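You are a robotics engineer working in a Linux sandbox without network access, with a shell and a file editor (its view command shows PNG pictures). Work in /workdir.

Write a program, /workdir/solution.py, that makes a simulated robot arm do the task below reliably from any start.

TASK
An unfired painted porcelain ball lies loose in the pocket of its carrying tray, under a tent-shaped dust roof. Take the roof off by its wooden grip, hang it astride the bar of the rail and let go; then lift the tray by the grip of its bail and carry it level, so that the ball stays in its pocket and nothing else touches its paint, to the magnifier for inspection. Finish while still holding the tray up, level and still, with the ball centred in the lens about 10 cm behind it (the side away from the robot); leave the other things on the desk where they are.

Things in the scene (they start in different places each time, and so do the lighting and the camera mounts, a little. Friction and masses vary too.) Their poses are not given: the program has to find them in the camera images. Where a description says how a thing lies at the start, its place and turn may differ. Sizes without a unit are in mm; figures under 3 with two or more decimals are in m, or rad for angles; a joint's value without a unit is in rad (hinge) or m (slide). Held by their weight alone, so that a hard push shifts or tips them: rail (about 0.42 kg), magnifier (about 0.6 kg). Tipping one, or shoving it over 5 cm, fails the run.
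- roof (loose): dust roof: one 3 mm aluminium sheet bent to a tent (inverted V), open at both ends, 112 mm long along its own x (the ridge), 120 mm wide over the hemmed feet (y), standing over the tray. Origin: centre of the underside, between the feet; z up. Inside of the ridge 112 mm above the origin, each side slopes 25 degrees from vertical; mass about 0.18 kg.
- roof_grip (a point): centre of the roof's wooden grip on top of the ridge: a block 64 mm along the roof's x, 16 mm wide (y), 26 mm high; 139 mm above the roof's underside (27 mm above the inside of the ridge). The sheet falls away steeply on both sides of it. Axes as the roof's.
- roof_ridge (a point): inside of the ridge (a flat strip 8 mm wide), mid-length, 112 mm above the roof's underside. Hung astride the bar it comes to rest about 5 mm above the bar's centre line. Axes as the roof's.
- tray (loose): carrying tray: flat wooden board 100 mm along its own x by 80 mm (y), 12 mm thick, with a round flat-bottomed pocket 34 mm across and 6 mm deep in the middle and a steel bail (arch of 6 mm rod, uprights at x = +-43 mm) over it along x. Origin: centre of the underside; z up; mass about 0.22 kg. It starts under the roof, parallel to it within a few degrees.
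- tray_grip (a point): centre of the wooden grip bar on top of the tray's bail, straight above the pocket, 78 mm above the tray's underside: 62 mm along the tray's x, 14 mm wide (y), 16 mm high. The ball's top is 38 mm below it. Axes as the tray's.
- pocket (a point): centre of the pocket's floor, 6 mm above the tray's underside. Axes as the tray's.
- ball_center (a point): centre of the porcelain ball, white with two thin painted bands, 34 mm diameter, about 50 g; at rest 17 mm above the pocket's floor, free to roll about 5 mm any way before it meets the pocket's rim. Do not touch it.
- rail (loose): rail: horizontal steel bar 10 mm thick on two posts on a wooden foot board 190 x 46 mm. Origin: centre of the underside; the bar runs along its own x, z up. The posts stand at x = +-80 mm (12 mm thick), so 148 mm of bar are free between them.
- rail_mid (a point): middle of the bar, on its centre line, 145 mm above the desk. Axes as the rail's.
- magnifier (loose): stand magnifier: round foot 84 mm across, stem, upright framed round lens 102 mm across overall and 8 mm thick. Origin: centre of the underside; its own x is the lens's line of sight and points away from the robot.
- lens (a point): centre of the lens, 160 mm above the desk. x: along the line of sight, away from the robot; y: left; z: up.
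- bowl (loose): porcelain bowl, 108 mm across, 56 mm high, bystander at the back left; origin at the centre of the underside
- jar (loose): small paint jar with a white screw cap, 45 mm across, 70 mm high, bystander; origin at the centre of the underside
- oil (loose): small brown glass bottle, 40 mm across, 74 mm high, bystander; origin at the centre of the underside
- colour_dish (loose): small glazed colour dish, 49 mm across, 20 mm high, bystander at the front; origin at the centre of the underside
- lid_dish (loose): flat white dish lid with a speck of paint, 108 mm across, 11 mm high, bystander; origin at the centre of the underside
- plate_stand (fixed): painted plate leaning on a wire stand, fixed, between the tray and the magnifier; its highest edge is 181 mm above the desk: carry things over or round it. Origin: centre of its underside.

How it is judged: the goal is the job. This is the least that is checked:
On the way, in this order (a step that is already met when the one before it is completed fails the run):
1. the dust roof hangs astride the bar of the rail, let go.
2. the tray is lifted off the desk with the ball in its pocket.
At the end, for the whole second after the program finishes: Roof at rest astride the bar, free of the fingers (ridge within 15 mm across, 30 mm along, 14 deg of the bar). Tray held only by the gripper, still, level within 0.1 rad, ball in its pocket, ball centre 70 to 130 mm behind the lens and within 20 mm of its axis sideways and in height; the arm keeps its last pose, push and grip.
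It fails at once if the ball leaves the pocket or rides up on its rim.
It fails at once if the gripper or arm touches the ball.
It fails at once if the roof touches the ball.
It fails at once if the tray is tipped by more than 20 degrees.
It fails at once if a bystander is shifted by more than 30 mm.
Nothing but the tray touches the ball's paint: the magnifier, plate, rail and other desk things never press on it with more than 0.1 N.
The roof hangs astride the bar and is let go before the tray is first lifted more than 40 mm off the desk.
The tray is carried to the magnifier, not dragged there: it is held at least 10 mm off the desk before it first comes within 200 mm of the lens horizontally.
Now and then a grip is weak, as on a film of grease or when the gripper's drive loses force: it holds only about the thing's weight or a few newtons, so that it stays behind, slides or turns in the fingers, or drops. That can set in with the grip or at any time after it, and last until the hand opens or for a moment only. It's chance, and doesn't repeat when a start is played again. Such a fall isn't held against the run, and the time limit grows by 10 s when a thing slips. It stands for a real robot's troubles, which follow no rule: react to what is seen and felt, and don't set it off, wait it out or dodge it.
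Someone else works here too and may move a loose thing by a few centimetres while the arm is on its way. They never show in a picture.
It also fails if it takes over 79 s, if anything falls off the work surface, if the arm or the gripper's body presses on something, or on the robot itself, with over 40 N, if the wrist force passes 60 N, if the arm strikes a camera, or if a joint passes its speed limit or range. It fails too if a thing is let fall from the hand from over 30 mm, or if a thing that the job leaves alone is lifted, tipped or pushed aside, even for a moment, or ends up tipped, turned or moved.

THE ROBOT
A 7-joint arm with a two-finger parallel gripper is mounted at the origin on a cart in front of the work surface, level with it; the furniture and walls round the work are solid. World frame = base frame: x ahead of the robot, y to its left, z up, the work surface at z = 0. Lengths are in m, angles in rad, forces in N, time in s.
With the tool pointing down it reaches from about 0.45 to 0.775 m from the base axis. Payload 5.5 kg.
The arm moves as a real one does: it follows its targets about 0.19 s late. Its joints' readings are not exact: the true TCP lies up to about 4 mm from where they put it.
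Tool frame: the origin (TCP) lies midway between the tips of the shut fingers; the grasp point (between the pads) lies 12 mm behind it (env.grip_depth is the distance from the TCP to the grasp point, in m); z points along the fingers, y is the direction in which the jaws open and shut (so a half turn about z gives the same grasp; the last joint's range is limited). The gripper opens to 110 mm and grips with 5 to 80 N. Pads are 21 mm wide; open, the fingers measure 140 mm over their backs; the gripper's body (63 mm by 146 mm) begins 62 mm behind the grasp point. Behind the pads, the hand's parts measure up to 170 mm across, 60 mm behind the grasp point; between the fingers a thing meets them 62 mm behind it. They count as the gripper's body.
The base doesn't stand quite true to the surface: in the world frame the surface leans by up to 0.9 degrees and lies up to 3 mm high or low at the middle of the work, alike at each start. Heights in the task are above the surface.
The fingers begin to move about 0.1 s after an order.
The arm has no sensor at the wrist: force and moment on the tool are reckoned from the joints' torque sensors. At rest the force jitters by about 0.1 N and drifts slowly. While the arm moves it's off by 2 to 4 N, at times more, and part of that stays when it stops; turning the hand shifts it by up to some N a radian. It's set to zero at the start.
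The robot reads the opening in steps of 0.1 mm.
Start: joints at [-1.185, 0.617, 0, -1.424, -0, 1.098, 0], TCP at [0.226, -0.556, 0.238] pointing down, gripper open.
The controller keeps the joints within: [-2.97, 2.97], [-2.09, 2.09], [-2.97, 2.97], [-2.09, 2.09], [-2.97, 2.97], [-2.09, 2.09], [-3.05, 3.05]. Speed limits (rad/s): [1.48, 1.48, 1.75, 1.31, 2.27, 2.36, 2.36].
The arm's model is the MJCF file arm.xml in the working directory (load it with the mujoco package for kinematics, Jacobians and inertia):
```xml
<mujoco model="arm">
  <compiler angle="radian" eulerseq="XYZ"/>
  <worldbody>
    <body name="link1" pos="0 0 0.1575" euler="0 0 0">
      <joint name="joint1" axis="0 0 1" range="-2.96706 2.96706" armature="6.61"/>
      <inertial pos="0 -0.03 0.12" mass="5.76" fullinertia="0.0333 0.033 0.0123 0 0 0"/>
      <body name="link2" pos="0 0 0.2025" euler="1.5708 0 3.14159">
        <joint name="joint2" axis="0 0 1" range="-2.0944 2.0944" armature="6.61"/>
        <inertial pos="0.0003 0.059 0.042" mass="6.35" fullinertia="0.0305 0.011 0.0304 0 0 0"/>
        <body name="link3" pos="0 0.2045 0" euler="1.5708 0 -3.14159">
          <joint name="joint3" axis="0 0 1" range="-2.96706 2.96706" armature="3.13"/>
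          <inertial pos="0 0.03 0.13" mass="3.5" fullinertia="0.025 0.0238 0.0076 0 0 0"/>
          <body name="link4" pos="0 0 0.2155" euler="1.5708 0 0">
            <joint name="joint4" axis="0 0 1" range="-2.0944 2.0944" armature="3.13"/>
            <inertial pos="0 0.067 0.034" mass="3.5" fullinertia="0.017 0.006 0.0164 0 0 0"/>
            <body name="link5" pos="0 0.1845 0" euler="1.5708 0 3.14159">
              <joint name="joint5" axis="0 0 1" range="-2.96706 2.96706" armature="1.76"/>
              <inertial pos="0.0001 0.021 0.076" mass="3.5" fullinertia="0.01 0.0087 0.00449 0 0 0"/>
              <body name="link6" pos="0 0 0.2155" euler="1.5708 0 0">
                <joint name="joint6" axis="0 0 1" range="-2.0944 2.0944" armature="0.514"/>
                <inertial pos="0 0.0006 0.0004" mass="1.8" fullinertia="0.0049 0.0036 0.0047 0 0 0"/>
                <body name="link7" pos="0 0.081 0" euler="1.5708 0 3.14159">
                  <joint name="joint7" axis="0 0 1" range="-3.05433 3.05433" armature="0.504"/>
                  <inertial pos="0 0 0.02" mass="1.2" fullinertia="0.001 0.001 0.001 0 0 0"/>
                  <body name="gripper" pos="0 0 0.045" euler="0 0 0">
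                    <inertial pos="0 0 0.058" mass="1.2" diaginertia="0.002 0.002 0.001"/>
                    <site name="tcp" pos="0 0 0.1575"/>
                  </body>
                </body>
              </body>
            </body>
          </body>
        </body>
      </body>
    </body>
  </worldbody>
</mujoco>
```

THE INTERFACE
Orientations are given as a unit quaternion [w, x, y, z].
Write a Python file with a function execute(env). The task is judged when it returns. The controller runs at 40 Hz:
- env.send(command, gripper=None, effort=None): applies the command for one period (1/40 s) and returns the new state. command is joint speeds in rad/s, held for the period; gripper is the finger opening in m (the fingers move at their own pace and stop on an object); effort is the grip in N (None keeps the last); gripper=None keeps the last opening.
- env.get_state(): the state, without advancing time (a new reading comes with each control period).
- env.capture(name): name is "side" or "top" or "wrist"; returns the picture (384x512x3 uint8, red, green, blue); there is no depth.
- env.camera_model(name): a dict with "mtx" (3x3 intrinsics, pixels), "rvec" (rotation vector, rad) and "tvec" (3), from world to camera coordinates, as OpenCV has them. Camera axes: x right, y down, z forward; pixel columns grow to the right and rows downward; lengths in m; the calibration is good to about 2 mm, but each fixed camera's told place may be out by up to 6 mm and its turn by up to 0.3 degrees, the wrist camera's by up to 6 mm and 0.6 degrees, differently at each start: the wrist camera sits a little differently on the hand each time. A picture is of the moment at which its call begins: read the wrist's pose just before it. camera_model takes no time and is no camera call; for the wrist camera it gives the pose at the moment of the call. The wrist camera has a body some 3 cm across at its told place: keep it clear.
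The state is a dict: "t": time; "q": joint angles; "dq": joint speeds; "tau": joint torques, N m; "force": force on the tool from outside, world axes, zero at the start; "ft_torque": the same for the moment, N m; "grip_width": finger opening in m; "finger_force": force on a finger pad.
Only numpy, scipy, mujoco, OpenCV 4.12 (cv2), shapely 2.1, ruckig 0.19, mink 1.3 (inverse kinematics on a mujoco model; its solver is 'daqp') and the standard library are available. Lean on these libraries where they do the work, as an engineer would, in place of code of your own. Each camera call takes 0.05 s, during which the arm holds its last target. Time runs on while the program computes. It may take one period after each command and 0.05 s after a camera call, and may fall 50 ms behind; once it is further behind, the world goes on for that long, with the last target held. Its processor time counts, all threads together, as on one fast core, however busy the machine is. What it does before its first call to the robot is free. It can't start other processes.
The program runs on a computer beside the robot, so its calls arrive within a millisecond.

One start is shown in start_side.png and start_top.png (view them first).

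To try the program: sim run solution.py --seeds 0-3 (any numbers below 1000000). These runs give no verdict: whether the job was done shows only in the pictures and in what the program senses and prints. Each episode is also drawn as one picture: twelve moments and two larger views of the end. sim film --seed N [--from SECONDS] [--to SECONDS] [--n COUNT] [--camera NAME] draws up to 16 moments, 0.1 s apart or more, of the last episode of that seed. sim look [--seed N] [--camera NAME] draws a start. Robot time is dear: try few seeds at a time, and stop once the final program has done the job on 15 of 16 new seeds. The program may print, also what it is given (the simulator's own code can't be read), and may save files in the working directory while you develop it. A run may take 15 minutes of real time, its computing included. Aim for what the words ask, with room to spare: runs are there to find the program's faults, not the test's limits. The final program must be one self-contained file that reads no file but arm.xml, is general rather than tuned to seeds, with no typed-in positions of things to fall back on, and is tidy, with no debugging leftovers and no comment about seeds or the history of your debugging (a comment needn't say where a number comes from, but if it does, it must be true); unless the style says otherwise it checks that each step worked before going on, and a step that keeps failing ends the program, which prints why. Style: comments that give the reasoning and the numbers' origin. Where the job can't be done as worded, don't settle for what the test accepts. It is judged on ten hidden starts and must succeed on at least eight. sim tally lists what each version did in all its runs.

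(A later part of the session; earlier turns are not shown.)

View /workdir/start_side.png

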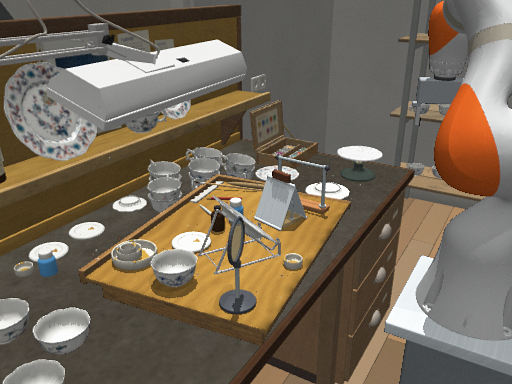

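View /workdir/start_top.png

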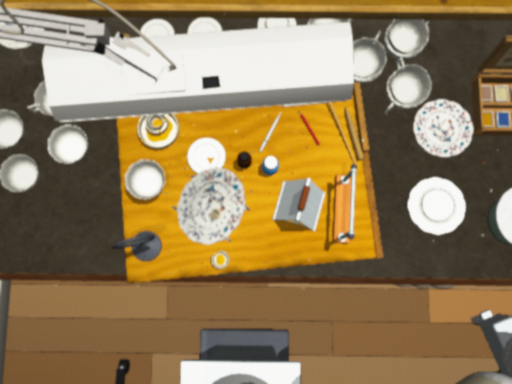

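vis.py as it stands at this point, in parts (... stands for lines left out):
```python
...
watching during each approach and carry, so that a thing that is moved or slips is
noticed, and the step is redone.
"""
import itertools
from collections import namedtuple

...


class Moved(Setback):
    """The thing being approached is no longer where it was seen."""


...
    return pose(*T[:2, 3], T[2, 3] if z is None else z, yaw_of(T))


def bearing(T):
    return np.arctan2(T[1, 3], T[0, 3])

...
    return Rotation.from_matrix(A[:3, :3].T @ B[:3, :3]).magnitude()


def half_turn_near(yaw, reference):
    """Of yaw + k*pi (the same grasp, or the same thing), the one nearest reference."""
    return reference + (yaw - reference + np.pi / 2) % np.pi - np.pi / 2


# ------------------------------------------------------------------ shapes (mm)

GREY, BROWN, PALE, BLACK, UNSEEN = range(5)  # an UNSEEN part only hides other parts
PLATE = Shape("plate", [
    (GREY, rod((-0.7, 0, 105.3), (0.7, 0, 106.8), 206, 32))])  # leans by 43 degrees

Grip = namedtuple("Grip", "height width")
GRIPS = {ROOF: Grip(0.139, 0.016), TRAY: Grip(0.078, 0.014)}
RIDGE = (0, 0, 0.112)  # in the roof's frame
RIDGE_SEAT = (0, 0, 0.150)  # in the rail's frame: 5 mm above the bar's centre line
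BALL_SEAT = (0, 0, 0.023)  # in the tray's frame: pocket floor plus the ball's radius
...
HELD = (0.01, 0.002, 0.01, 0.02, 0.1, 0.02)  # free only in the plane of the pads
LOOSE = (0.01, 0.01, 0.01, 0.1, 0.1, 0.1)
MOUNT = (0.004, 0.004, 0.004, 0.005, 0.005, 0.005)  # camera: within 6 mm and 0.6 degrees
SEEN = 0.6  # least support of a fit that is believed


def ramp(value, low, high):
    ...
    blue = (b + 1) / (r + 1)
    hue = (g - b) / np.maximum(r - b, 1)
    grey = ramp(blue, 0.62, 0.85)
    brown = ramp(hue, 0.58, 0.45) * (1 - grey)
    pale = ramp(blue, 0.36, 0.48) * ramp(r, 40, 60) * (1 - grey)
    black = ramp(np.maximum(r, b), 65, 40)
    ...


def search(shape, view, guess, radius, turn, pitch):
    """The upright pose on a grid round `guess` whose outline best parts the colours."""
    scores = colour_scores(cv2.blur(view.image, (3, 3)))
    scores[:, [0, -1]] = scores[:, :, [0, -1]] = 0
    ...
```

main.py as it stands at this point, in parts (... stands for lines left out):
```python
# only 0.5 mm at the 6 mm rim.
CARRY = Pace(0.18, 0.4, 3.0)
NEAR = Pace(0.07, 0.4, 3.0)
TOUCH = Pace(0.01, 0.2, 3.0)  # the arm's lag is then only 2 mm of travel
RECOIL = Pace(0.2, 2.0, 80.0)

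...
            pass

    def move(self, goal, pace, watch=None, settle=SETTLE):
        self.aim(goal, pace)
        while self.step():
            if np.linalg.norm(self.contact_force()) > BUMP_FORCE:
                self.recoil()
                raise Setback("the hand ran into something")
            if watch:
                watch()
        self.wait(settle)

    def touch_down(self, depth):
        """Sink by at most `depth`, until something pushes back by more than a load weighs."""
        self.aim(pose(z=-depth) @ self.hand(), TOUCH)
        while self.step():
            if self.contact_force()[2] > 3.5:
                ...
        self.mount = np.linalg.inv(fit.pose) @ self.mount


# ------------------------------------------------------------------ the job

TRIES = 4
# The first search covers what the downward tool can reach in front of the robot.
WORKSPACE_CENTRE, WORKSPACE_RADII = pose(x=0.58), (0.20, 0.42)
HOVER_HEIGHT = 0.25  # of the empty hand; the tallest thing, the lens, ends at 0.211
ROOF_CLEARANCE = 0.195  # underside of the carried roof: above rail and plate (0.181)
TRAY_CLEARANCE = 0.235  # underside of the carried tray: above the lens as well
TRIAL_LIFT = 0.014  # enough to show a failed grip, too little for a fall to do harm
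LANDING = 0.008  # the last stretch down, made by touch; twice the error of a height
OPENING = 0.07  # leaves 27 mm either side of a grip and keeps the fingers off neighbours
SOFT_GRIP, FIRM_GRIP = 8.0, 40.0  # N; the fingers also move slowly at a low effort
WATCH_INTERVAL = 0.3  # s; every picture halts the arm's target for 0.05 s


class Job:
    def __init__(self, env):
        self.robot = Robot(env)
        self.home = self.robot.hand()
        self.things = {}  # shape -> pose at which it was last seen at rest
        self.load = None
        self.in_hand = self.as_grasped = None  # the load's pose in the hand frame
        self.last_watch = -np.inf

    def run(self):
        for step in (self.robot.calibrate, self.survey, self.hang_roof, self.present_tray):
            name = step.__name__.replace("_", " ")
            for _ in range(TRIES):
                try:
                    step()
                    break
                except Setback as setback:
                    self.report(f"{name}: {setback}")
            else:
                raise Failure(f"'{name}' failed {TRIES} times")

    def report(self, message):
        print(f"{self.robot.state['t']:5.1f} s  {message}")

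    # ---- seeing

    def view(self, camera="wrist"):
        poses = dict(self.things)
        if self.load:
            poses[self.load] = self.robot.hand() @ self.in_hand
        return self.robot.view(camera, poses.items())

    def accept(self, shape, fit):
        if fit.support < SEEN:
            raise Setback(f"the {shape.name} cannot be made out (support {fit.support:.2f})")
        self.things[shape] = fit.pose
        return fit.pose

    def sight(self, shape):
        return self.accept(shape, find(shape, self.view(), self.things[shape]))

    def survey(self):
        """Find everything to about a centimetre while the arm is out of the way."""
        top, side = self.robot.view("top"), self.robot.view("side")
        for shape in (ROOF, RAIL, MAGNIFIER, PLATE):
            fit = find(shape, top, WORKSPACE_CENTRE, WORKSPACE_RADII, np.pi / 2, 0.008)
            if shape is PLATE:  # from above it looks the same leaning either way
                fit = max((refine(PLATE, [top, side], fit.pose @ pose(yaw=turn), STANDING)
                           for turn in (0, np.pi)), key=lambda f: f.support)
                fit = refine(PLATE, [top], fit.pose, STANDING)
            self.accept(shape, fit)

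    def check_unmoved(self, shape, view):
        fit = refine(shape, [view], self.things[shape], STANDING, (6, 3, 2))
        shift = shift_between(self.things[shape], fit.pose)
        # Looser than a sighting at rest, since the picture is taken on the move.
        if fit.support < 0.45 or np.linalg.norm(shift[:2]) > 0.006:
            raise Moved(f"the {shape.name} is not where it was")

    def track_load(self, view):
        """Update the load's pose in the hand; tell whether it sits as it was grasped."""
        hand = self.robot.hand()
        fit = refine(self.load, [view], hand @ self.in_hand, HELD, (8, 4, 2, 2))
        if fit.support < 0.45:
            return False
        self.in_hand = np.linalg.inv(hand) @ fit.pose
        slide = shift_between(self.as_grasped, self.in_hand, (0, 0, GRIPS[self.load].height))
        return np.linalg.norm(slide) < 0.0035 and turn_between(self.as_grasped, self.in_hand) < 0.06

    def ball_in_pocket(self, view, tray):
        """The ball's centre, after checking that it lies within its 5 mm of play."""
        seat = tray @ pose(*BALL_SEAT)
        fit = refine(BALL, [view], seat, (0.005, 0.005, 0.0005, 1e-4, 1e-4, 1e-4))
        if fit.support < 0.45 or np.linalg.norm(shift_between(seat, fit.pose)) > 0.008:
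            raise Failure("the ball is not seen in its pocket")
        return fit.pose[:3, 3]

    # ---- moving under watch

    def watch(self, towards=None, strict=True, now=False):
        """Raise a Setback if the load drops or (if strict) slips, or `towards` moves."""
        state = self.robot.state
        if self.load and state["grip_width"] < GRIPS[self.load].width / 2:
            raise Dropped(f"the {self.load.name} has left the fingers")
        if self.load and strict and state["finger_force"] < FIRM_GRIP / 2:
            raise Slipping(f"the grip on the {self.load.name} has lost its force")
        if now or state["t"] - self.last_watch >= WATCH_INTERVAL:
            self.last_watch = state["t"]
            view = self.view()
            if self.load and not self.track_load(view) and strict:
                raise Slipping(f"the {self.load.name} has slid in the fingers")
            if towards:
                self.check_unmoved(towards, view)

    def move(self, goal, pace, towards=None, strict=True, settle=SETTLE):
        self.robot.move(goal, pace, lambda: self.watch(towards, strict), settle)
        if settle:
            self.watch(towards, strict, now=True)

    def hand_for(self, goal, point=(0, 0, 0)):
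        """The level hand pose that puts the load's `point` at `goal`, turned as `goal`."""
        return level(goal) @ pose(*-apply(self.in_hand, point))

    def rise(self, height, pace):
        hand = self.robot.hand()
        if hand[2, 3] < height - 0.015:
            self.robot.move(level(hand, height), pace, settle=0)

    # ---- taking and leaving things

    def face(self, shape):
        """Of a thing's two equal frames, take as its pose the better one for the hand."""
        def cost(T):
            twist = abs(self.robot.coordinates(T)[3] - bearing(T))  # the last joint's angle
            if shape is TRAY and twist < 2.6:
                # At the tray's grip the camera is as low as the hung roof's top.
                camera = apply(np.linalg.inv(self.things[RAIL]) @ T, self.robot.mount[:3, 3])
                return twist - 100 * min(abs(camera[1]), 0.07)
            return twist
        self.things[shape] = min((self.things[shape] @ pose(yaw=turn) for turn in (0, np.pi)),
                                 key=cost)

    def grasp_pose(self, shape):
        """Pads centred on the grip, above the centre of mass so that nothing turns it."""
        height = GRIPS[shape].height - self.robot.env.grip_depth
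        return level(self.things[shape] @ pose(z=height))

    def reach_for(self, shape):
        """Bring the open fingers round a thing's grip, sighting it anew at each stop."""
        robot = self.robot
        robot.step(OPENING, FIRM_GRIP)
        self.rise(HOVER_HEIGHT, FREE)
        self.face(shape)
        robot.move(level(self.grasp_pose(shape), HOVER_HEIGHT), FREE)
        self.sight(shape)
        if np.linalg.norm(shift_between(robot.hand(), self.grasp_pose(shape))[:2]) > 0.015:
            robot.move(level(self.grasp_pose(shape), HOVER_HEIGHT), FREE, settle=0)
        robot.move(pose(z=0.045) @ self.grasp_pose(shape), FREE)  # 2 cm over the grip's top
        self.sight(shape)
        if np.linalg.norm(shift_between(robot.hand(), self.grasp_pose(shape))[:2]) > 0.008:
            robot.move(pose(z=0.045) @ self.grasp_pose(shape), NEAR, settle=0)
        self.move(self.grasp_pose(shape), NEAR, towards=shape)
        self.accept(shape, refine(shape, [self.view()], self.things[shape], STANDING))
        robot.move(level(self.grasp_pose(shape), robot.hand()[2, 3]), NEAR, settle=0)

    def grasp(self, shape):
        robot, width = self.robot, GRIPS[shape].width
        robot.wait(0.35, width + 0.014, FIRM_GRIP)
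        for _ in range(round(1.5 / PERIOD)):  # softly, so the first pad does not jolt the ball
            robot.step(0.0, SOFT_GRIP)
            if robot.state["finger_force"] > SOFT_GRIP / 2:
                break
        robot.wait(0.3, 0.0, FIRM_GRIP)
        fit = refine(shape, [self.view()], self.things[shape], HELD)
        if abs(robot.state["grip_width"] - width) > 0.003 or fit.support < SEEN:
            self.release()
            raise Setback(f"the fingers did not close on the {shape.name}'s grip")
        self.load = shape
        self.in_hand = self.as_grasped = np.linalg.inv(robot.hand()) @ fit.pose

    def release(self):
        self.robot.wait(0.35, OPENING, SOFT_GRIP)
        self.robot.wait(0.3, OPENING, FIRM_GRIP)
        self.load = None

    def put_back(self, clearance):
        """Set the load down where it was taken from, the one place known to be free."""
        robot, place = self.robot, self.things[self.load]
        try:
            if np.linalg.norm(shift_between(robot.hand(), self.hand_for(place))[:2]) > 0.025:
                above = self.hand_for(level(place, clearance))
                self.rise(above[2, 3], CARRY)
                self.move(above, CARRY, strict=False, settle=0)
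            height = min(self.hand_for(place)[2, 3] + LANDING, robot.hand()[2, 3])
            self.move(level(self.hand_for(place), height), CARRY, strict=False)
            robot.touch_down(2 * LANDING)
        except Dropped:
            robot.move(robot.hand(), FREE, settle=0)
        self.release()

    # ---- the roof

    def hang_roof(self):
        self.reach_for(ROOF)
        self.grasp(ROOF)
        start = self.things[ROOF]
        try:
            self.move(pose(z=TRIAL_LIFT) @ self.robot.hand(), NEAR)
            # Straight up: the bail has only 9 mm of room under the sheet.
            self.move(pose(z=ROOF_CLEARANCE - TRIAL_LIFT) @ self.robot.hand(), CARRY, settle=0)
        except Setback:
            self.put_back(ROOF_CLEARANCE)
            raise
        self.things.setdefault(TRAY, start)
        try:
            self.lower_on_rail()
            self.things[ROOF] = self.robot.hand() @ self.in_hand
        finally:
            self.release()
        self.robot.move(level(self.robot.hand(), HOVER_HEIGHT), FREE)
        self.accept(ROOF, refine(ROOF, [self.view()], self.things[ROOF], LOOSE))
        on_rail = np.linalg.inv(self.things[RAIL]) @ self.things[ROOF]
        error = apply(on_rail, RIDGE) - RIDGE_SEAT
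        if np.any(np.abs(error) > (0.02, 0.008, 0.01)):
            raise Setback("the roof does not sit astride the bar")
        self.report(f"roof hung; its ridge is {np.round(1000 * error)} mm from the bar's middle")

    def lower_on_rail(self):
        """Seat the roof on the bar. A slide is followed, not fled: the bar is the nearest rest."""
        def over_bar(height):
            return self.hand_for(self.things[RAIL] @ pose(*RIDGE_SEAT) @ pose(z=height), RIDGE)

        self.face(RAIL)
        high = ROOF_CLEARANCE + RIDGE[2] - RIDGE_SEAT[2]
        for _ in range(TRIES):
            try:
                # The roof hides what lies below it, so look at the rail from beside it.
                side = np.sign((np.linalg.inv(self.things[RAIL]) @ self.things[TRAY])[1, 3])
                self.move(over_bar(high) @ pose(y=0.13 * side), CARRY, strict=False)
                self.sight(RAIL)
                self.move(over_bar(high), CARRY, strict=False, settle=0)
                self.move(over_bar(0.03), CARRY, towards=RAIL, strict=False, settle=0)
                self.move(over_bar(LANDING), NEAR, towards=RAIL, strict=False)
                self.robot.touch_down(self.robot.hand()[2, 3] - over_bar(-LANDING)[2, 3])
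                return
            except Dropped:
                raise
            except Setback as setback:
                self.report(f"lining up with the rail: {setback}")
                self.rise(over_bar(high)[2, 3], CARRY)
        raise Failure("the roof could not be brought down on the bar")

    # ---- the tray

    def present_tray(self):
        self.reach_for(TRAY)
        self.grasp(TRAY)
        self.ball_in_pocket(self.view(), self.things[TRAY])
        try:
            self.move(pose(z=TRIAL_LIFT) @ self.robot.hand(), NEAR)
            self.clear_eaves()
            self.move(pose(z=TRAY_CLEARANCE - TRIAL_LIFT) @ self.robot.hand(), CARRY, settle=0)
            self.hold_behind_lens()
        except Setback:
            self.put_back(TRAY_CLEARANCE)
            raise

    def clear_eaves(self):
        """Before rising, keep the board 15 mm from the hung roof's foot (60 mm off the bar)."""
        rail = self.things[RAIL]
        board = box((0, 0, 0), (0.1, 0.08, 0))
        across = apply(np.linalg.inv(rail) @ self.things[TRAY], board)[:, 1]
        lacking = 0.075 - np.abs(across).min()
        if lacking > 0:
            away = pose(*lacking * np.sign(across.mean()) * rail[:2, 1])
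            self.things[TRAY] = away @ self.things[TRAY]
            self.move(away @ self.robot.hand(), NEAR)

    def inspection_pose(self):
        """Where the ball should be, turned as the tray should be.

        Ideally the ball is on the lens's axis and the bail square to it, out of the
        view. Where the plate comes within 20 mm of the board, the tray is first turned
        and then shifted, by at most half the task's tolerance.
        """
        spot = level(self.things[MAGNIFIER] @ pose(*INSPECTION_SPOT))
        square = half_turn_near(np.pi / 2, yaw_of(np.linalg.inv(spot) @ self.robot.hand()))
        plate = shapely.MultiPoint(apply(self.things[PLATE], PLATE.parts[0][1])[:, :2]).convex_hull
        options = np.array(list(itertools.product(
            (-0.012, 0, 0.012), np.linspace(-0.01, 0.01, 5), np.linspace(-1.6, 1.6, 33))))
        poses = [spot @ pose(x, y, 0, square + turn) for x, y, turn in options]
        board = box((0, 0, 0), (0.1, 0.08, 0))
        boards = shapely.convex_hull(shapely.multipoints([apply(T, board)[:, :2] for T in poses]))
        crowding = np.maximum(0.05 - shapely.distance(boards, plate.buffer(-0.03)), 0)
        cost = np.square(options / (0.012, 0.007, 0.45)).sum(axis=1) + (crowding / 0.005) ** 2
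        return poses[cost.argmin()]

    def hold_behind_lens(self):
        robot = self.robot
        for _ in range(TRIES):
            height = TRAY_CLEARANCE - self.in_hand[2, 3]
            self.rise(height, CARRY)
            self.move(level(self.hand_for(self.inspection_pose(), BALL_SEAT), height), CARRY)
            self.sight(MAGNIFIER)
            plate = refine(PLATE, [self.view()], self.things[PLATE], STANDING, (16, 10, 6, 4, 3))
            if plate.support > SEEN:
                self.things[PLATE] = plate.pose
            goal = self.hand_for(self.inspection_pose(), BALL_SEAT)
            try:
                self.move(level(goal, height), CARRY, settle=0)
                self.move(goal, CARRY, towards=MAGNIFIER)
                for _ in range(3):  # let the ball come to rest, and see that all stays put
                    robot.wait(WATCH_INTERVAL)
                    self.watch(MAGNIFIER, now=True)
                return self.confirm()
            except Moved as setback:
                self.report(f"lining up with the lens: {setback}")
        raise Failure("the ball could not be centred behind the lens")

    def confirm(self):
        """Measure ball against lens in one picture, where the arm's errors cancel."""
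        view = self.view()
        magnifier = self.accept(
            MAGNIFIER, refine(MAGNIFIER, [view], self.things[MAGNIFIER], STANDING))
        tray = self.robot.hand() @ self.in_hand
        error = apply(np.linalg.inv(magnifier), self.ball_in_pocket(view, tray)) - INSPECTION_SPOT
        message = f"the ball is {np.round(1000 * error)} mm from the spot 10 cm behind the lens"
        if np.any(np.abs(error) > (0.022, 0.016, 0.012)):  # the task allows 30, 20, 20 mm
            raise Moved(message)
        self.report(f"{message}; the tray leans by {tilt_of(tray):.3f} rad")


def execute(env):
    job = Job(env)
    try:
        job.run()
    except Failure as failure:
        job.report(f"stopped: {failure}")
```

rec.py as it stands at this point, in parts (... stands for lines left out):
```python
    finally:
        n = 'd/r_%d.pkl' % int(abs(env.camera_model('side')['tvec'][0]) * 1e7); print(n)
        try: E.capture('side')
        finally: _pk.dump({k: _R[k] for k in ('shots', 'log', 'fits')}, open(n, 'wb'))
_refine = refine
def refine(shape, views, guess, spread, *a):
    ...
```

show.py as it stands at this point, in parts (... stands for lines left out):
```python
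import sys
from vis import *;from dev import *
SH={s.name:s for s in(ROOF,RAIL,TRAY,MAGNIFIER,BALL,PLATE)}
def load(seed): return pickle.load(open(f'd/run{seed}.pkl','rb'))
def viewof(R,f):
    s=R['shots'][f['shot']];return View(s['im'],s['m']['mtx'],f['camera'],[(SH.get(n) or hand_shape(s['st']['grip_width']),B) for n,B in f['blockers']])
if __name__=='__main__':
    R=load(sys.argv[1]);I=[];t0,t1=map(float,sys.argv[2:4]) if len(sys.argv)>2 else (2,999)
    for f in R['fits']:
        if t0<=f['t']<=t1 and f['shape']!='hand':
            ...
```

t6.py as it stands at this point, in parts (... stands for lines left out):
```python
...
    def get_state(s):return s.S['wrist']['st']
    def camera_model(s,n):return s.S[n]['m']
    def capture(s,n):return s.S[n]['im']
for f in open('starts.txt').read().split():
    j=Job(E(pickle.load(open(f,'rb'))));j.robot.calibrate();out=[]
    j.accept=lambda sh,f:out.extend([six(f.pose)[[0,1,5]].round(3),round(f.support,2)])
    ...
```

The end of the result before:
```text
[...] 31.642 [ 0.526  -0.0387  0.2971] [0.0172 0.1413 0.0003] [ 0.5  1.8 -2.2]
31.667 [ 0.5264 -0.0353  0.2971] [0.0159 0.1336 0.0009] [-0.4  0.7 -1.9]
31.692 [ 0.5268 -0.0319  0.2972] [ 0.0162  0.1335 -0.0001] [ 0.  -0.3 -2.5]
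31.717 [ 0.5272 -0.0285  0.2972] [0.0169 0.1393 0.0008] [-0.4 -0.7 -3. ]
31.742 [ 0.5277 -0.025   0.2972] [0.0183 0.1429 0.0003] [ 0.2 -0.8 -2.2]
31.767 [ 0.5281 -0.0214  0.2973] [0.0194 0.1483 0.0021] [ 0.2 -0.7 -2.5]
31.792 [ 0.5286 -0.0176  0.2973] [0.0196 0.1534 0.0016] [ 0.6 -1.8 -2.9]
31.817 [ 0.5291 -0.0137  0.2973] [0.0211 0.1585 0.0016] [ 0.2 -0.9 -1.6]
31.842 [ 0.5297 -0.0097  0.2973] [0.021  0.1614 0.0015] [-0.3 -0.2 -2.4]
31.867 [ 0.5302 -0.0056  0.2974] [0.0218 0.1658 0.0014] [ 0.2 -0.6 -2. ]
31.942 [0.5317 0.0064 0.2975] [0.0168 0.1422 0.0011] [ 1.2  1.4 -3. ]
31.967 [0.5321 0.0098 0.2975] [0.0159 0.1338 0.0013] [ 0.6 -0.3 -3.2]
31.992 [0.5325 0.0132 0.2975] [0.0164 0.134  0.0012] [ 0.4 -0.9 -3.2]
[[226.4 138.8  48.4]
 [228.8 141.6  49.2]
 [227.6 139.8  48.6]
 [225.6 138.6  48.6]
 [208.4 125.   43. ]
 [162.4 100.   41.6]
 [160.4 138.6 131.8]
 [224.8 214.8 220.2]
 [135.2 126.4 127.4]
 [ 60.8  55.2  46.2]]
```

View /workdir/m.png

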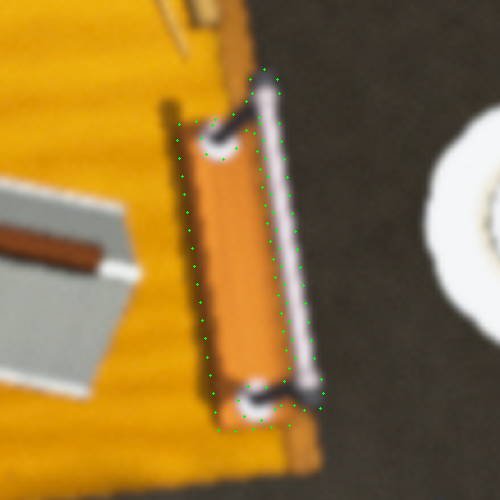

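```bash
cd /workdir; python - <<'E'
s=open('vis.py').read()
s=s.replace("ramp(hue, 0.58, 0.45)","ramp(hue, 0.60, 0.48)")
s=s.replace('''SEEN = 0.6  # least support of a fit that is believed
''','''# Least support of a fit that is believed: in a wrist picture at rest, where true fits
# have 0.75 or more, and in the blurred top picture or one taken on the move.
SEEN, GLIMPSED = 0.6, 0.45
''')
s=s.replace('''def bearing(T)''','''def stands(T):
    """Is a thing with this pose upright on the desk?"""
    return T[2, 3] < 0.012 and tilt_of(T) < 0.06


def bearing(T)''')
s=s.replace('"""The upright pose on a grid round','"""The pose on a grid of shifts and turns round').replace("`guess` whose outline best parts the colours.","`guess` that best parts the colours.")
s+='''

def find_fallen(shape, views, guess):
    """Fit a thing that may have come to rest askew or on top of another."""
    fits = []
    for z, roll, pitch in itertools.product((0, 0.04), (0, -0.35, 0.35), (0, -0.35, 0.35)):
        T = level(guess, z) @ nudge(np.array([0, 0, 0, roll, pitch, 0]))
        T = search(shape, views[0], T, 0.09, np.pi / 2, 0.009)
        fits.append(refine(shape, views, T, LOOSE, (16, 12, 8, 5, 3, 2)))
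    return refine(shape, views, max(fits, key=lambda fit: fit.support).pose, LOOSE)
'''
open('vis.py','w').write(s)

s=open('main.py').read()
a=s.index('# ------------------------------------------------------------------ the job')
s=s[:a]+'''# ------------------------------------------------------------------ the job

TRIES = 4
TIME_LIMIT = 79.0
# The first search covers what the downward tool can reach in front of the robot.
WORKSPACE_CENTRE, WORKSPACE_RADII = pose(x=0.58), (0.20, 0.42)
HOVER_HEIGHT = 0.25  # of the empty hand; the tallest thing, the lens, ends at 0.211
ROOF_CLEARANCE = 0.195  # underside of the carried roof: above rail and plate (0.181)
TRAY_CLEARANCE = 0.235  # underside of the carried tray: above the lens as well
TRIAL_LIFT = 0.014  # enough to show a failed grip, too little for a fall to do harm
LANDING = 0.008  # the last stretch down, made by touch; twice the error of a height
OPENING = 0.07  # leaves 27 mm either side of a grip and keeps the fingers off neighbours
# A grip's centre goes this far behind the fingertips: 3 mm past the pads' middle, which
# leaves more room to slide and still keeps the tips 22 mm above the ball.
GRASP_DEPTH = 0.0155
SOFT_GRIP, FIRM_GRIP = 8.0, 40.0  # N; the fingers also move slowly at a low effort
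WATCH_INTERVAL = 0.3  # s; every picture halts the arm's target for 0.05 s
# How far a load may slide before it is set down for a fresh grip. Tracking is steady
# to 1 mm, so SNUG is just clear of the noise; at SAFE a grip is still fully on the pads.
SNUG, SAFE, ANY = 0.002, 0.007, np.inf
MAX_TURN = 0.07  # rad in the fingers; the tray has to end level within 0.1


class Job:
    def __init__(self, env):
        self.robot = Robot(env)
        self.things = {}  # shape -> pose at which it was last seen at rest
        self.lost = set()  # shapes that may have fallen, so that their pose is only a guess
        self.load = None
        self.in_hand = self.as_grasped = None  # the load's pose in the hand frame
        self.last_watched = self.last_firm = -np.inf

    def run(self):
        for step in (self.robot.calibrate, self.survey, self.hang_roof, self.present_tray):
            name = step.__name__.replace("_", " ")
            for _ in range(TRIES):
                try:
                    step()
                    break
                except Setback as setback:
                    self.report(f"{name}: {setback}")
            else:
                raise Failure(f"'{name}' failed {TRIES} times")

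    def report(self, message):
        print(f"{self.robot.state['t']:5.1f} s  {message}")

    # ---- seeing

    def load_pose(self):
        return self.robot.hand() @ self.in_hand

    def view(self):
        poses = {shape: T for shape, T in self.things.items() if shape not in self.lost}
        if self.load:
            poses[self.load] = self.load_pose()
        return self.robot.view("wrist", poses.items())

    def accept(self, shape, fit, needed=SEEN):
        if fit.support < needed:
            raise Setback(f"the {shape.name} cannot be made out (support {fit.support:.2f})")
        self.things[shape] = fit.pose
        self.lost.discard(shape)

    def sight(self, shape):
        view, guess = self.view(), self.things[shape]
        self.lost.add(shape)  # unless the fit is accepted
        self.accept(shape, find(shape, view, guess) if stands(guess)
                    else refine(shape, [view], guess, LOOSE))

    def survey(self):
        """Find everything to about a centimetre while the arm is out of the way."""
        top, side = self.robot.view("top"), self.robot.view("side")
        for shape in (ROOF, RAIL, MAGNIFIER, PLATE):
            fit = find(shape, top, WORKSPACE_CENTRE, WORKSPACE_RADII, np.pi / 2, 0.008)
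            if shape is PLATE:  # from above it looks the same leaning either way
                fit = max((refine(PLATE, [top, side], fit.pose @ pose(yaw=turn), STANDING)
                           for turn in (0, np.pi)), key=lambda fit: fit.support)
                fit = refine(PLATE, [top], fit.pose, STANDING)
            self.accept(shape, fit, GLIMPSED)

    def relocate(self, shape):
        """Look for a lost thing from two sides, since its height and tilt are unknown."""
        guess = level(self.things[shape], HOVER_HEIGHT + 0.05)
        self.rise(guess[2, 3], FREE)
        views = []
        for side in (0.04, -0.04):
            self.robot.move(guess @ pose(y=side), FREE)
            views.append(self.view())
        self.accept(shape, find_fallen(shape, views, guess))
        if tilt_of(self.things[shape]) > 0.6:  # the hand would come down on its neighbours
            raise Failure(f"the {shape.name} has fallen over and its grip is out of reach")

    def check_unmoved(self, shape, view):
        fit = refine(shape, [view], self.things[shape], STANDING, (6, 3, 2))
        if fit.support < GLIMPSED or distance_across(self.things[shape], fit.pose) > 0.006:
            raise Moved(f"the {shape.name} is not where it was")

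    def slide(self, reference):
        """How far the load's grip has moved in the hand since it was at `reference`."""
        return shift_between(reference, self.in_hand, (0, 0, GRIPS[self.load].height))

    def track_load(self, view, tolerance):
        fit = refine(self.load, [view], self.load_pose(), HELD, (8, 4, 2, 2))
        if fit.support >= GLIMPSED:
            self.in_hand = np.linalg.inv(self.robot.hand()) @ fit.pose
        slid = np.linalg.norm(self.slide(self.as_grasped))
        turned = turn_between(self.as_grasped, self.in_hand)
        if tolerance < ANY and (fit.support < GLIMPSED or slid > tolerance or turned > MAX_TURN):
            raise Slipping(f"the {self.load.name} has slid {1000 * slid:.0f} mm "
                           f"and turned {turned:.2f} rad in the fingers")

    def ball_in_pocket(self, view, tray):
        """The ball's centre, after checking that it lies within its 5 mm of play."""
        seat = tray @ pose(*BALL_SEAT)
        fit = refine(BALL, [view], seat, ROLLING)
        if fit.support < GLIMPSED or distance_across(seat, fit.pose) > 0.008:
            raise Failure("the ball is not seen in its pocket")
        return fit.pose[:3, 3]

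    # ---- moving under watch

    def watch(self, towards, tolerance, now=False):
        """Raise a Setback if the load drops or slips, or if the thing `towards` moves."""
        state = self.robot.state
        if self.load:
            if state["grip_width"] < GRIPS[self.load].width / 2:
                raise Dropped(f"the {self.load.name} has left the fingers")
            if tolerance == SAFE and not self.time_to_redo():
                tolerance = ANY
            # A sound grip reads the ordered force to 1 %. If a dip is over before the
            # arm could react to it, the pictures tell whether it did any harm.
            if state["finger_force"] > 0.9 * FIRM_GRIP:
                self.last_firm = state["t"]
            elif tolerance < ANY and state["t"] - self.last_firm > SETTLE:
                raise Slipping(f"the grip on the {self.load.name} has lost force")
        if now or state["t"] - self.last_watched >= WATCH_INTERVAL:
            self.last_watched = state["t"]
            view = self.view()
            if self.load:
                self.track_load(view, tolerance)
            if towards:
                self.check_unmoved(towards, view)

    def time_to_redo(self):
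        """Setting down and starting over takes some 20 s, plus 2 s for each 0.1 m back."""
        way_back = distance_across(self.load_pose(), self.things[self.load])
        return self.robot.state["t"] + 20 + 20 * way_back < TIME_LIMIT

    def move(self, goal, pace, towards=None, tolerance=SAFE, settle=SETTLE):
        self.robot.move(goal, pace, lambda: self.watch(towards, tolerance), settle)
        if settle:
            self.watch(towards, tolerance, now=True)

    def rise(self, height, pace):
        hand = self.robot.hand()
        if hand[2, 3] < height - 0.015:
            self.robot.move(pose(z=height - hand[2, 3]) @ hand, pace, settle=0)

    # ---- taking and leaving things

    def face(self, shape):
        """Of a thing's two equal frames, take as its pose the better one for the hand."""
        def cost(T):
            twist = abs(self.robot.coordinates(T)[3] - bearing(T))  # the last joint's angle
            if shape is TRAY and twist < 2.6:
                # At the tray's grip the camera is as low as the hung roof's top.
                camera = apply(np.linalg.inv(self.things[RAIL]) @ T, self.robot.mount[:3, 3])
                return twist - 100 * min(abs(camera[1]), 0.06)
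            return twist

        self.things[shape] = min((self.things[shape] @ pose(yaw=turn) for turn in (0, np.pi)),
                                 key=cost)

    def grasp_pose(self, shape, back=0.0):
        """At the grip's middle, above the centre of mass, so that nothing turns the load."""
        T = self.things[shape] @ pose(z=GRIPS[shape].height - GRASP_DEPTH)
        return (level(T) if stands(self.things[shape]) else T) @ pose(z=back)

    def reach_for(self, shape):
        """Bring the open fingers round a thing's grip, sighting it anew at each stop."""
        def off_by():
            return distance_across(robot.hand(), self.grasp_pose(shape, back))

        robot, back = self.robot, 0.045  # the fingertips then clear a grip's top by 16 mm
        robot.step(OPENING, FIRM_GRIP)
        self.face(shape)
        if off_by() > 0.015:
            self.rise(HOVER_HEIGHT, FREE)
            robot.move(level(self.grasp_pose(shape, back), HOVER_HEIGHT), FREE)
            self.sight(shape)
            if off_by() > 0.015:
                robot.move(level(self.grasp_pose(shape, back), HOVER_HEIGHT), FREE, settle=0)
        robot.move(self.grasp_pose(shape, back), FREE)
        self.sight(shape)
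        if off_by() > 0.008:
            robot.move(self.grasp_pose(shape, back), NEAR, settle=0)
        self.move(self.grasp_pose(shape), NEAR, towards=shape)
        view = self.view()
        self.accept(shape, refine(shape, [view], self.things[shape], STANDING))
        if shape is TRAY:
            self.ball_in_pocket(view, self.things[TRAY])
        robot.move(self.grasp_pose(shape), NEAR, settle=0)

    def grasp(self, shape):
        robot, width = self.robot, GRIPS[shape].width
        robot.wait(0.35, width + 0.014, FIRM_GRIP)
        for _ in range(round(1.5 / PERIOD)):  # softly, so the first pad does not jolt the ball
            robot.step(0.0, SOFT_GRIP)
            if robot.state["finger_force"] > SOFT_GRIP / 2:
                break
        robot.wait(0.3, 0.0, FIRM_GRIP)
        fit = refine(shape, [self.view()], self.things[shape], HELD)
        if abs(robot.state["grip_width"] - width) > 0.003 or fit.support < SEEN:
            self.release()
            raise Setback(f"the fingers did not close on the {shape.name}'s grip")
        self.load, self.things[shape], self.last_firm = shape, fit.pose, robot.state["t"]
        self.in_hand = self.as_grasped = np.linalg.inv(robot.hand()) @ fit.pose

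    def release(self):
        self.robot.wait(0.35, OPENING, SOFT_GRIP)
        self.robot.wait(0.3, OPENING, FIRM_GRIP)
        self.load = None

    def over_source(self, height):
        """The hand pose that holds the load `height` above where it was taken from."""
        grasp = self.things[self.load] @ np.linalg.inv(self.as_grasped)
        return pose(z=height) @ grasp @ pose(*-self.slide(self.as_grasped))

    def hand_for(self, goal, point):
        """The level hand pose that puts the load's `point` at `goal`, turned as `goal`."""
        return level(goal) @ pose(*-apply(self.in_hand, point))

    def put_back(self, clearance):
        """Set the load down where it was taken from, the one place known to be free."""
        robot = self.robot
        if (distance_across(robot.hand(), self.over_source(0)) > 0.003
                and robot.hand()[2, 3] > self.over_source(2 * TRIAL_LIFT)[2, 3]):
            self.rise(self.over_source(clearance)[2, 3], CARRY)
            self.move(self.over_source(clearance), CARRY, tolerance=ANY, settle=0)
        # The load may slide on the way, so the last stretch is measured afresh.
        for height in (3 * LANDING, LANDING):
            if robot.hand()[2, 3] > self.over_source(height)[2, 3]:
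                self.move(self.over_source(height), CARRY, tolerance=ANY)
        robot.touch_down(self.over_source(-LANDING))

    @contextlib.contextmanager
    def holding(self, shape, clearance):
        """Take a thing just off its rest; after a setback, leave it for another try."""
        self.reach_for(shape)
        self.grasp(shape)
        try:
            try:
                self.move(self.over_source(TRIAL_LIFT), NEAR, tolerance=SNUG)
                yield
            except Setback as setback:
                if not isinstance(setback, Dropped):
                    self.put_back(clearance)
                    self.release()
                raise
        except Dropped:
            self.things[shape] = level(self.load_pose(), 0)
            self.lost.add(shape)
            self.robot.aim(self.robot.hand(), FREE)
            self.release()
            raise

    # ---- the roof

    def hang_roof(self):
        if ROOF in self.lost:
            self.relocate(ROOF)
        if not self.roof_hangs():  # a roof dropped over the bar may have seated itself
            with self.holding(ROOF, ROOF_CLEARANCE):
                self.things.setdefault(TRAY, self.things[ROOF])
                # Straight up: the bail has only 9 mm of room under the sheet.
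                self.move(self.over_source(ROOF_CLEARANCE), CARRY, settle=0)
                self.lower_on_rail()
            self.things[ROOF] = self.load_pose()
            self.release()
            self.robot.move(level(self.robot.hand(), HOVER_HEIGHT), FREE)
            self.sight(ROOF)
            if not self.roof_hangs():
                raise Setback("the roof does not sit astride the bar")
        self.report(f"the roof hangs {in_mm(self.ridge_error())} from the middle of the bar")

    def ridge_error(self):
        return apply(np.linalg.inv(self.things[RAIL]) @ self.things[ROOF], RIDGE) - RIDGE_SEAT

    def roof_hangs(self):
        """The task allows the ridge 30 mm along the bar and 15 mm across it."""
        return np.all(np.abs(self.ridge_error()) < (0.022, 0.01, 0.012))

    def lower_on_rail(self):
        """Seat the roof on the bar. A slide is just allowed for: the bar is the nearest rest."""
        def over_bar(height):
            return self.hand_for(pose(z=height) @ self.things[RAIL] @ pose(*RIDGE_SEAT), RIDGE)

        self.face(RAIL)
        high = ROOF_CLEARANCE + RIDGE[2] - RIDGE_SEAT[2]
        for _ in range(TRIES):
            try:
                # The roof hides what lies below it, so look at the rail from beside it.
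                side = np.sign((np.linalg.inv(self.things[RAIL]) @ self.things[TRAY])[1, 3])
                self.move(over_bar(high) @ pose(y=0.13 * side), CARRY, tolerance=ANY)
                self.sight(RAIL)
                self.move(over_bar(high), CARRY, tolerance=ANY, settle=0)
                self.move(over_bar(3 * LANDING), CARRY, RAIL, ANY, settle=0)
                self.move(over_bar(LANDING), NEAR, RAIL, ANY)
                self.robot.touch_down(over_bar(-LANDING))
                return
            except Dropped:
                raise
            except Setback as setback:
                self.report(f"lining up with the rail: {setback}")
                self.rise(over_bar(high)[2, 3], CARRY)
        raise Failure("the roof could not be brought down on the bar")

    # ---- the tray

    def present_tray(self):
        if TRAY in self.lost:
            self.relocate(TRAY)
        with self.holding(TRAY, TRAY_CLEARANCE):
            self.clear_eaves()
            self.move(self.over_source(TRAY_CLEARANCE), CARRY, settle=0)
            self.hold_behind_lens()

    def clear_eaves(self):
        """Before rising, keep the board 15 mm from the hung roof's foot (60 mm off the bar)."""
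        rail = self.things[RAIL]
        across = apply(np.linalg.inv(rail) @ self.things[TRAY], BOARD)[:, 1]
        lacking = 0.075 - np.abs(across).min()
        if lacking > 0:
            away = pose(*lacking * np.sign(across.mean()) * rail[:2, 1])
            self.things[TRAY] = away @ self.things[TRAY]
            self.move(self.over_source(TRIAL_LIFT), NEAR, settle=0)

    def inspection_pose(self):
        """The hand pose that shows the ball to the lens.

        Ideally the ball is on the lens's axis and the bail square to it, out of the
        view. Where the plate would come within 20 mm of the board, the tray is turned
        and shifted to make room, by at most half the task's tolerance.
        """
        spot = level(self.things[MAGNIFIER] @ pose(*INSPECTION_SPOT))
        twist = self.robot.coordinates(self.robot.hand())[3] - bearing(self.robot.hand())
        square = np.copysign(np.pi / 2, twist)  # of the two ways, the one with less turning
        options = np.array(list(itertools.product(
            (-0.012, 0, 0.012), np.linspace(-0.01, 0.01, 5), np.linspace(-0.9, 0.9, 19))))
        poses = [spot @ pose(x, y, 0, square + turn) for x, y, turn in options]
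        boards = shapely.convex_hull(shapely.multipoints([apply(T, BOARD)[:, :2] for T in poses]))
        plate = shapely.MultiPoint(apply(self.things[PLATE], PLATE.parts[0][1])[:, :2])
        # Measured to a shrunken plate, so that an overlap comes out as a negative gap.
        gaps = shapely.distance(boards, plate.convex_hull.buffer(-0.03)) - 0.03
        cost = (np.square(options / (0.012, 0.007, 0.45)).sum(axis=1)
                + np.square(np.maximum(0.02 - gaps, 0) / 0.005))
        return self.hand_for(poses[cost.argmin()], BALL_SEAT)

    def hold_behind_lens(self):
        for _ in range(TRIES):
            try:
                height = TRAY_CLEARANCE - self.in_hand[2, 3]
                self.rise(height, CARRY)
                self.move(level(self.inspection_pose(), height), CARRY)
                self.sight(MAGNIFIER)
                plate = refine(PLATE, [self.view()], self.things[PLATE], STANDING, (16, 10, 6, 3))
                if plate.support > SEEN:  # else little of it is in view, and the survey stands
                    self.things[PLATE] = plate.pose
                self.move(level(self.inspection_pose(), height), CARRY, settle=0)
                self.move(self.inspection_pose(), CARRY, MAGNIFIER)
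                self.come_to_rest()
                self.confirm()
                return
            except Moved as setback:
                self.report(f"lining up with the lens: {setback}")
        raise Failure("the ball could not be centred behind the lens")

    def come_to_rest(self):
        """Make up for any slide, and see the tray stay put while the ball stops rolling."""
        for _ in range(TRIES):
            before = self.in_hand
            if abs(self.inspection_pose()[2, 3] - self.robot.hand()[2, 3]) > SNUG:
                self.move(self.inspection_pose(), NEAR, MAGNIFIER)
            for _ in range(3):
                self.robot.wait(WATCH_INTERVAL)
                self.watch(MAGNIFIER, SAFE, now=True)
            if np.linalg.norm(self.slide(before)) < SNUG:
                return
        raise Slipping("the tray keeps sliding in the fingers")

    def confirm(self):
        """Measure ball against lens in one picture, where the arm's errors cancel."""
        view, tray = self.view(), self.load_pose()
        self.accept(MAGNIFIER, refine(MAGNIFIER, [view], self.things[MAGNIFIER], STANDING))
        ball = self.ball_in_pocket(view, tray)
        error = apply(np.linalg.inv(self.things[MAGNIFIER]), ball) - INSPECTION_SPOT
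        message = f"the ball is {in_mm(error)} from the spot 10 cm behind the lens"
        if np.any(np.abs(error) > (0.022, 0.016, 0.012)):  # the task allows 30, 20, 20 mm
            raise Moved(message)
        self.report(f"{message}; the tray leans by {tilt_of(tray):.3f} rad")


def execute(env):
    job = Job(env)
    try:
        job.run()
    except Failure as failure:
        job.report(f"stopped: {failure}")
'''
s=s.replace('''raise Setback(f"the {shape.name} cannot be made''','''raise Moved(f"the {shape.name} cannot be made''')
s=s.replace('''    def touch_down(self, depth):
        """Sink by at most `depth`, until something pushes back by more than a load weighs."""
        self.aim(pose(z=-depth) @ self.hand(), TOUCH)''','''    def touch_down(self, lowest):
        """Sink towards `lowest` until something pushes back by more than a load weighs."""
        self.aim(lowest, TOUCH)''')
s=s.replace('''        self.aim(goal, pace)
        while self.step():
            if np.linalg''','''        """Go to `goal` and let the arm catch up for `settle`, calling `watch` all along."""
        self.aim(goal, pace)
        until = np.inf
        while self.state["t"] < until:
            if not self.step():
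                until = min(until, self.state["t"] + settle)
            if np.linalg''').replace('''                watch()
        self.wait(settle)
''','''                watch()
''')
s=s.replace("TOUCH = Pace(0.01, 0.2, 3.0)  # the arm's lag is then only 2 mm","TOUCH = Pace(0.008, 0.4, 3.0)  # the arm's lag is then only 1.5 mm")
s=s.replace('''            if abs(self.inspection_pose()[2, 3] - self.robot.hand()[2, 3]) > SNUG:
                self.move(self.inspection_pose(), NEAR, MAGNIFIER)
            for _ in range(3):
                self.robot.wait(WATCH_INTERVAL)
                self.watch(MAGNIFIER, SAFE, now=True)
''','''            self.move(self.inspection_pose(), NEAR, MAGNIFIER, settle=1.2)
''').replace("self.move(self.inspection_pose(), CARRY, MAGNIFIER)","self.move(self.inspection_pose(), CARRY, MAGNIFIER, settle=0)")
open('main.py','w').write(s)

s=open('vis.py').read()
s=s.replace("import itertools","import contextlib\nimport itertools")
a=s.index('def half_turn_near');b=s.index('# ------------------------------------------------------------------ shapes')
s=s[:a]+'''def distance_across(A, B):
    return np.linalg.norm(shift_between(A, B)[:2])


def in_mm(vector):
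    return f"{np.round(1000 * vector).astype(int).tolist()} mm"


'''+s[b:]
s=s.replace('''RIDGE = (0''','''BOARD = box((0, 0, 0), (0.100, 0.080, 0))  # the tray's corners; from here on in metres
RIDGE = (0''')
s=s.replace('''Grip = namedtuple''','''# Features, in metres.
Grip = namedtuple''').replace("; from here on in metres","")
s=s.replace('''MOUNT = (''','''ROLLING = (0.005, 0.005, 0.0005, 1e-4, 1e-4, 1e-4)  # the ball on the pocket's floor
MOUNT = (''')
s=s.replace('''"""The thing being approached is no longer where it was seen."""''','''"""A thing is not seen where it is expected."""''')
open('vis.py','w').write(s)
s=open('rec.py').read()
s=s.replace("        finally: _pk.dump(","        finally:\n          for x in _R['shots']: x['im'] = cv2.imencode('.jpg', x['im'], [cv2.IMWRITE_JPEG_QUALITY, 97, cv2.IMWRITE_JPEG_SAMPLING_FACTOR, cv2.IMWRITE_JPEG_SAMPLING_FACTOR_444])[1]\n          _pk.dump(")
open('rec.py','w').write(s)
s=open('show.py').read()
s=s.replace("def load(seed): return pickle.load(open(f'd/run{seed}.pkl','rb'))","def load(seed):\n    R=pickle.load(open(f'd/run{seed}.pkl','rb'))\n    for x in R['shots']:\n        if x['im'].ndim<3: x['im']=cv2.imdecode(x['im'],1)\n    return R")
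open('show.py','w').write(s)
s=open('stats_.py').read()
s+='''    ff=np.array([(l['t'],l['finger_force'],l['grip_width'],l['g'] is None) for l in R['log']]);m=(ff[:,2]<.0165)&(ff[:,3]>0)&(ff[:,1]<38);ix=np.flatnonzero(m)
    if len(ix):print('     weak:',[('%.2f-%.2f'%(ff[k[0],0],ff[k[-1],0]),'%.1f N'%np.median(ff[k,1])) for k in np.split(ix,np.flatnonzero(np.diff(ix)>1)+1)])
'''
open('stats_.py','w').write(s)
E
rm d/run3.pkl d/run5.pkl d/run7.pkl
OMP_NUM_THREADS=1 python t6.py
mkdir -p tops; for s in $(seq 100 159); do f=$(sim look --seed $s --camera top | cut -d' ' -f2); cp $f tops/$s.png; done
cat > t9.py <<'E'
from show import *
s=pickle.load(open(open('starts.txt').read().split()[7],'rb'))[1];I=[];A=[]
for k in range(100,160):
    v=View(cv2.imread(f'tops/{k}.png')[...,::-1],s['m']['mtx'],cam(s['m']));row=[]
    for sh in(ROOF,RAIL,MAGNIFIER,PLATE):
        f=find(sh,v,pose(.58),(.2,.42),np.pi/2,.008);row.append(np.r_[six(f.pose)[[0,1,5]],f.support])
        if f.support<.72:print(k,sh.name,row[-1]);I.append(draw(v,sh,f.pose,400))
    A.append(row)
print(np.min(A,0),np.max(A,0),sep='\n')
if I:sheet(I[:15],n=5)
E
OMP_NUM_THREADS=1 python t9.py
```

```text
100 magnifier [ 0.4914 -0.1622 -1.147   0.4516]
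100 plate [0.5516 0.0916 1.3772 0.6296]
101 plate [0.5491 0.0782 1.2596 0.5   ]
102 rail [ 0.5387 -0.3579  0.1182  0.6489]
102 plate [0.5575 0.0532 1.3391 0.5741]
103 plate [0.5387 0.0857 1.3692 0.6111]
104 plate [0.5596 0.0647 1.3852 0.537 ]
105 plate [0.5583 0.0577 1.3963 0.5926]
106 plate [0.5308 0.0702 1.2144 0.537 ]
107 plate [0.5436 0.0647 1.3595 0.6296]
108 plate [0.5637 0.06   1.261  0.5185]
109 plate [0.5249 0.0476 1.2111 0.6364]
111 plate [0.5285 0.0369 1.1839 0.6182]
112 plate [0.5405 0.0305 1.6305 0.5714]
113 plate [0.57   0.0729 1.2601 0.4815]
114 plate [0.5419 0.0447 1.1032 0.537 ]
115 plate [0.5447 0.066  1.3564 0.6111]
116 plate [0.5547 0.0944 1.0848 0.4717]
117 rail [ 0.537  -0.3596  0.0597  0.6042]
117 plate [0.5612 0.0563 1.1875 0.5556]
118 rail [ 0.5705 -0.2478 -0.0333  0.6753]
118 plate [0.5499 0.0795 1.2322 0.5741]
119 plate [0.5449 0.0899 1.3842 0.6481]
120 plate [0.5655 0.0917 1.2569 0.5   ]
121 plate [0.5487 0.0894 1.3555 0.6111]
122 plate [0.5596 0.0902 1.3826 0.537 ]
123 plate [0.565  0.0605 1.5525 0.5636]
124 plate [0.5318 0.055  1.2793 0.6   ]
125 magnifier [0.6427 0.2003 0.5166 0.6857]
125 plate [0.5689 0.0576 1.3928 0.5741]
126 plate [0.5493 0.0664 1.2642 0.5741]
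127 plate [0.5707 0.0623 1.1459 0.537 ]
128 plate [0.567  0.0814 1.2837 0.537 ]
129 plate [0.5316 0.056  1.2027 0.5741]
130 plate [0.5734 0.091  1.2608 0.5185]
131 plate [0.5723 0.0379 1.6162 0.5818]
132 plate [0.5687 0.0884 1.2958 0.5741]
133 rail [ 0.5823 -0.2489 -0.0585  0.7067]
133 plate [0.5454 0.0693 1.2665 0.537 ]
134 plate [0.5354 0.0608 1.3471 0.6182]
135 plate [0.5655 0.069  1.565  0.4909]
136 plate [0.5709 0.0763 1.1355 0.4074]
137 plate [0.5595 0.0713 1.3879 0.6296]
138 plate [0.5481 0.0756 1.1988 0.463 ]
139 plate [0.538  0.0665 1.2175 0.5185]
140 plate [0.5605 0.0976 1.2983 0.5   ]
141 plate [0.5352 0.0947 1.3696 0.6481]
142 plate [0.5426 0.0973 1.3363 0.4444]
143 plate [0.5653 0.0657 1.2335 0.537 ]
144 plate [0.5539 0.0814 1.1859 0.537 ]
145 plate [0.5757 0.0865 1.3621 0.537 ]
146 rail [ 0.5268 -0.3498  0.0958  0.7128]
146 plate [0.5505 0.0673 1.2492 0.5926]
147 magnifier [0.6036 0.2676 0.8389 0.4722]
147 plate [0.5424 0.0647 1.6462 0.4727]
148 plate [0.5663 0.0553 1.2415 0.5741]
149 plate [0.549  0.0783 1.2928 0.537 ]
150 plate [0.5489 0.0637 1.2653 0.5185]
151 plate [0.5699 0.0637 1.3205 0.6111]
152 plate [0.5603 0.0747 1.239  0.5   ]
153 plate [0.5511 0.0878 1.309  0.5556]
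154 plate [0.5367 0.0583 1.203  0.5556]
155 plate [0.5616 0.0888 1.2737 0.5185]
156 plate [0.5422 0.0665 1.3248 0.6296]
157 rail [ 0.5402 -0.3328  0.0755  0.6064]
157 plate [0.5509 0.0861 1.3243 0.6111]
158 plate [0.5495 0.0859 1.2642 0.537 ]
159 plate [0.5406 0.0596 1.3212 0.5741]
[[ 0.4576 -0.2137 -1.5735  0.7627]
 [ 0.4945 -0.3604 -0.1585  0.6042]
 [ 0.4104 -0.1622 -1.147   0.4516]
 [ 0.5249  0.0305  1.0848  0.4074]]
[[ 0.5827 -0.0986  1.4611  1.    ]
 [ 0.5926 -0.2322  0.126   0.987 ]
 [ 0.6427  0.2676  0.8389  1.    ]
 [ 0.5757  0.0976  1.6462  0.7407]]
Traceback (most recent call last):
  File "/workdir/t6.py", line 10, in <module>
    t=time.process_time();j.survey();print(*out,round(time.process_time()-t,1))
                          ~~~~~~~~^^
  File "<string>", line 595, in survey
TypeError: <lambda>() takes 2 positional arguments but 3 were given
```

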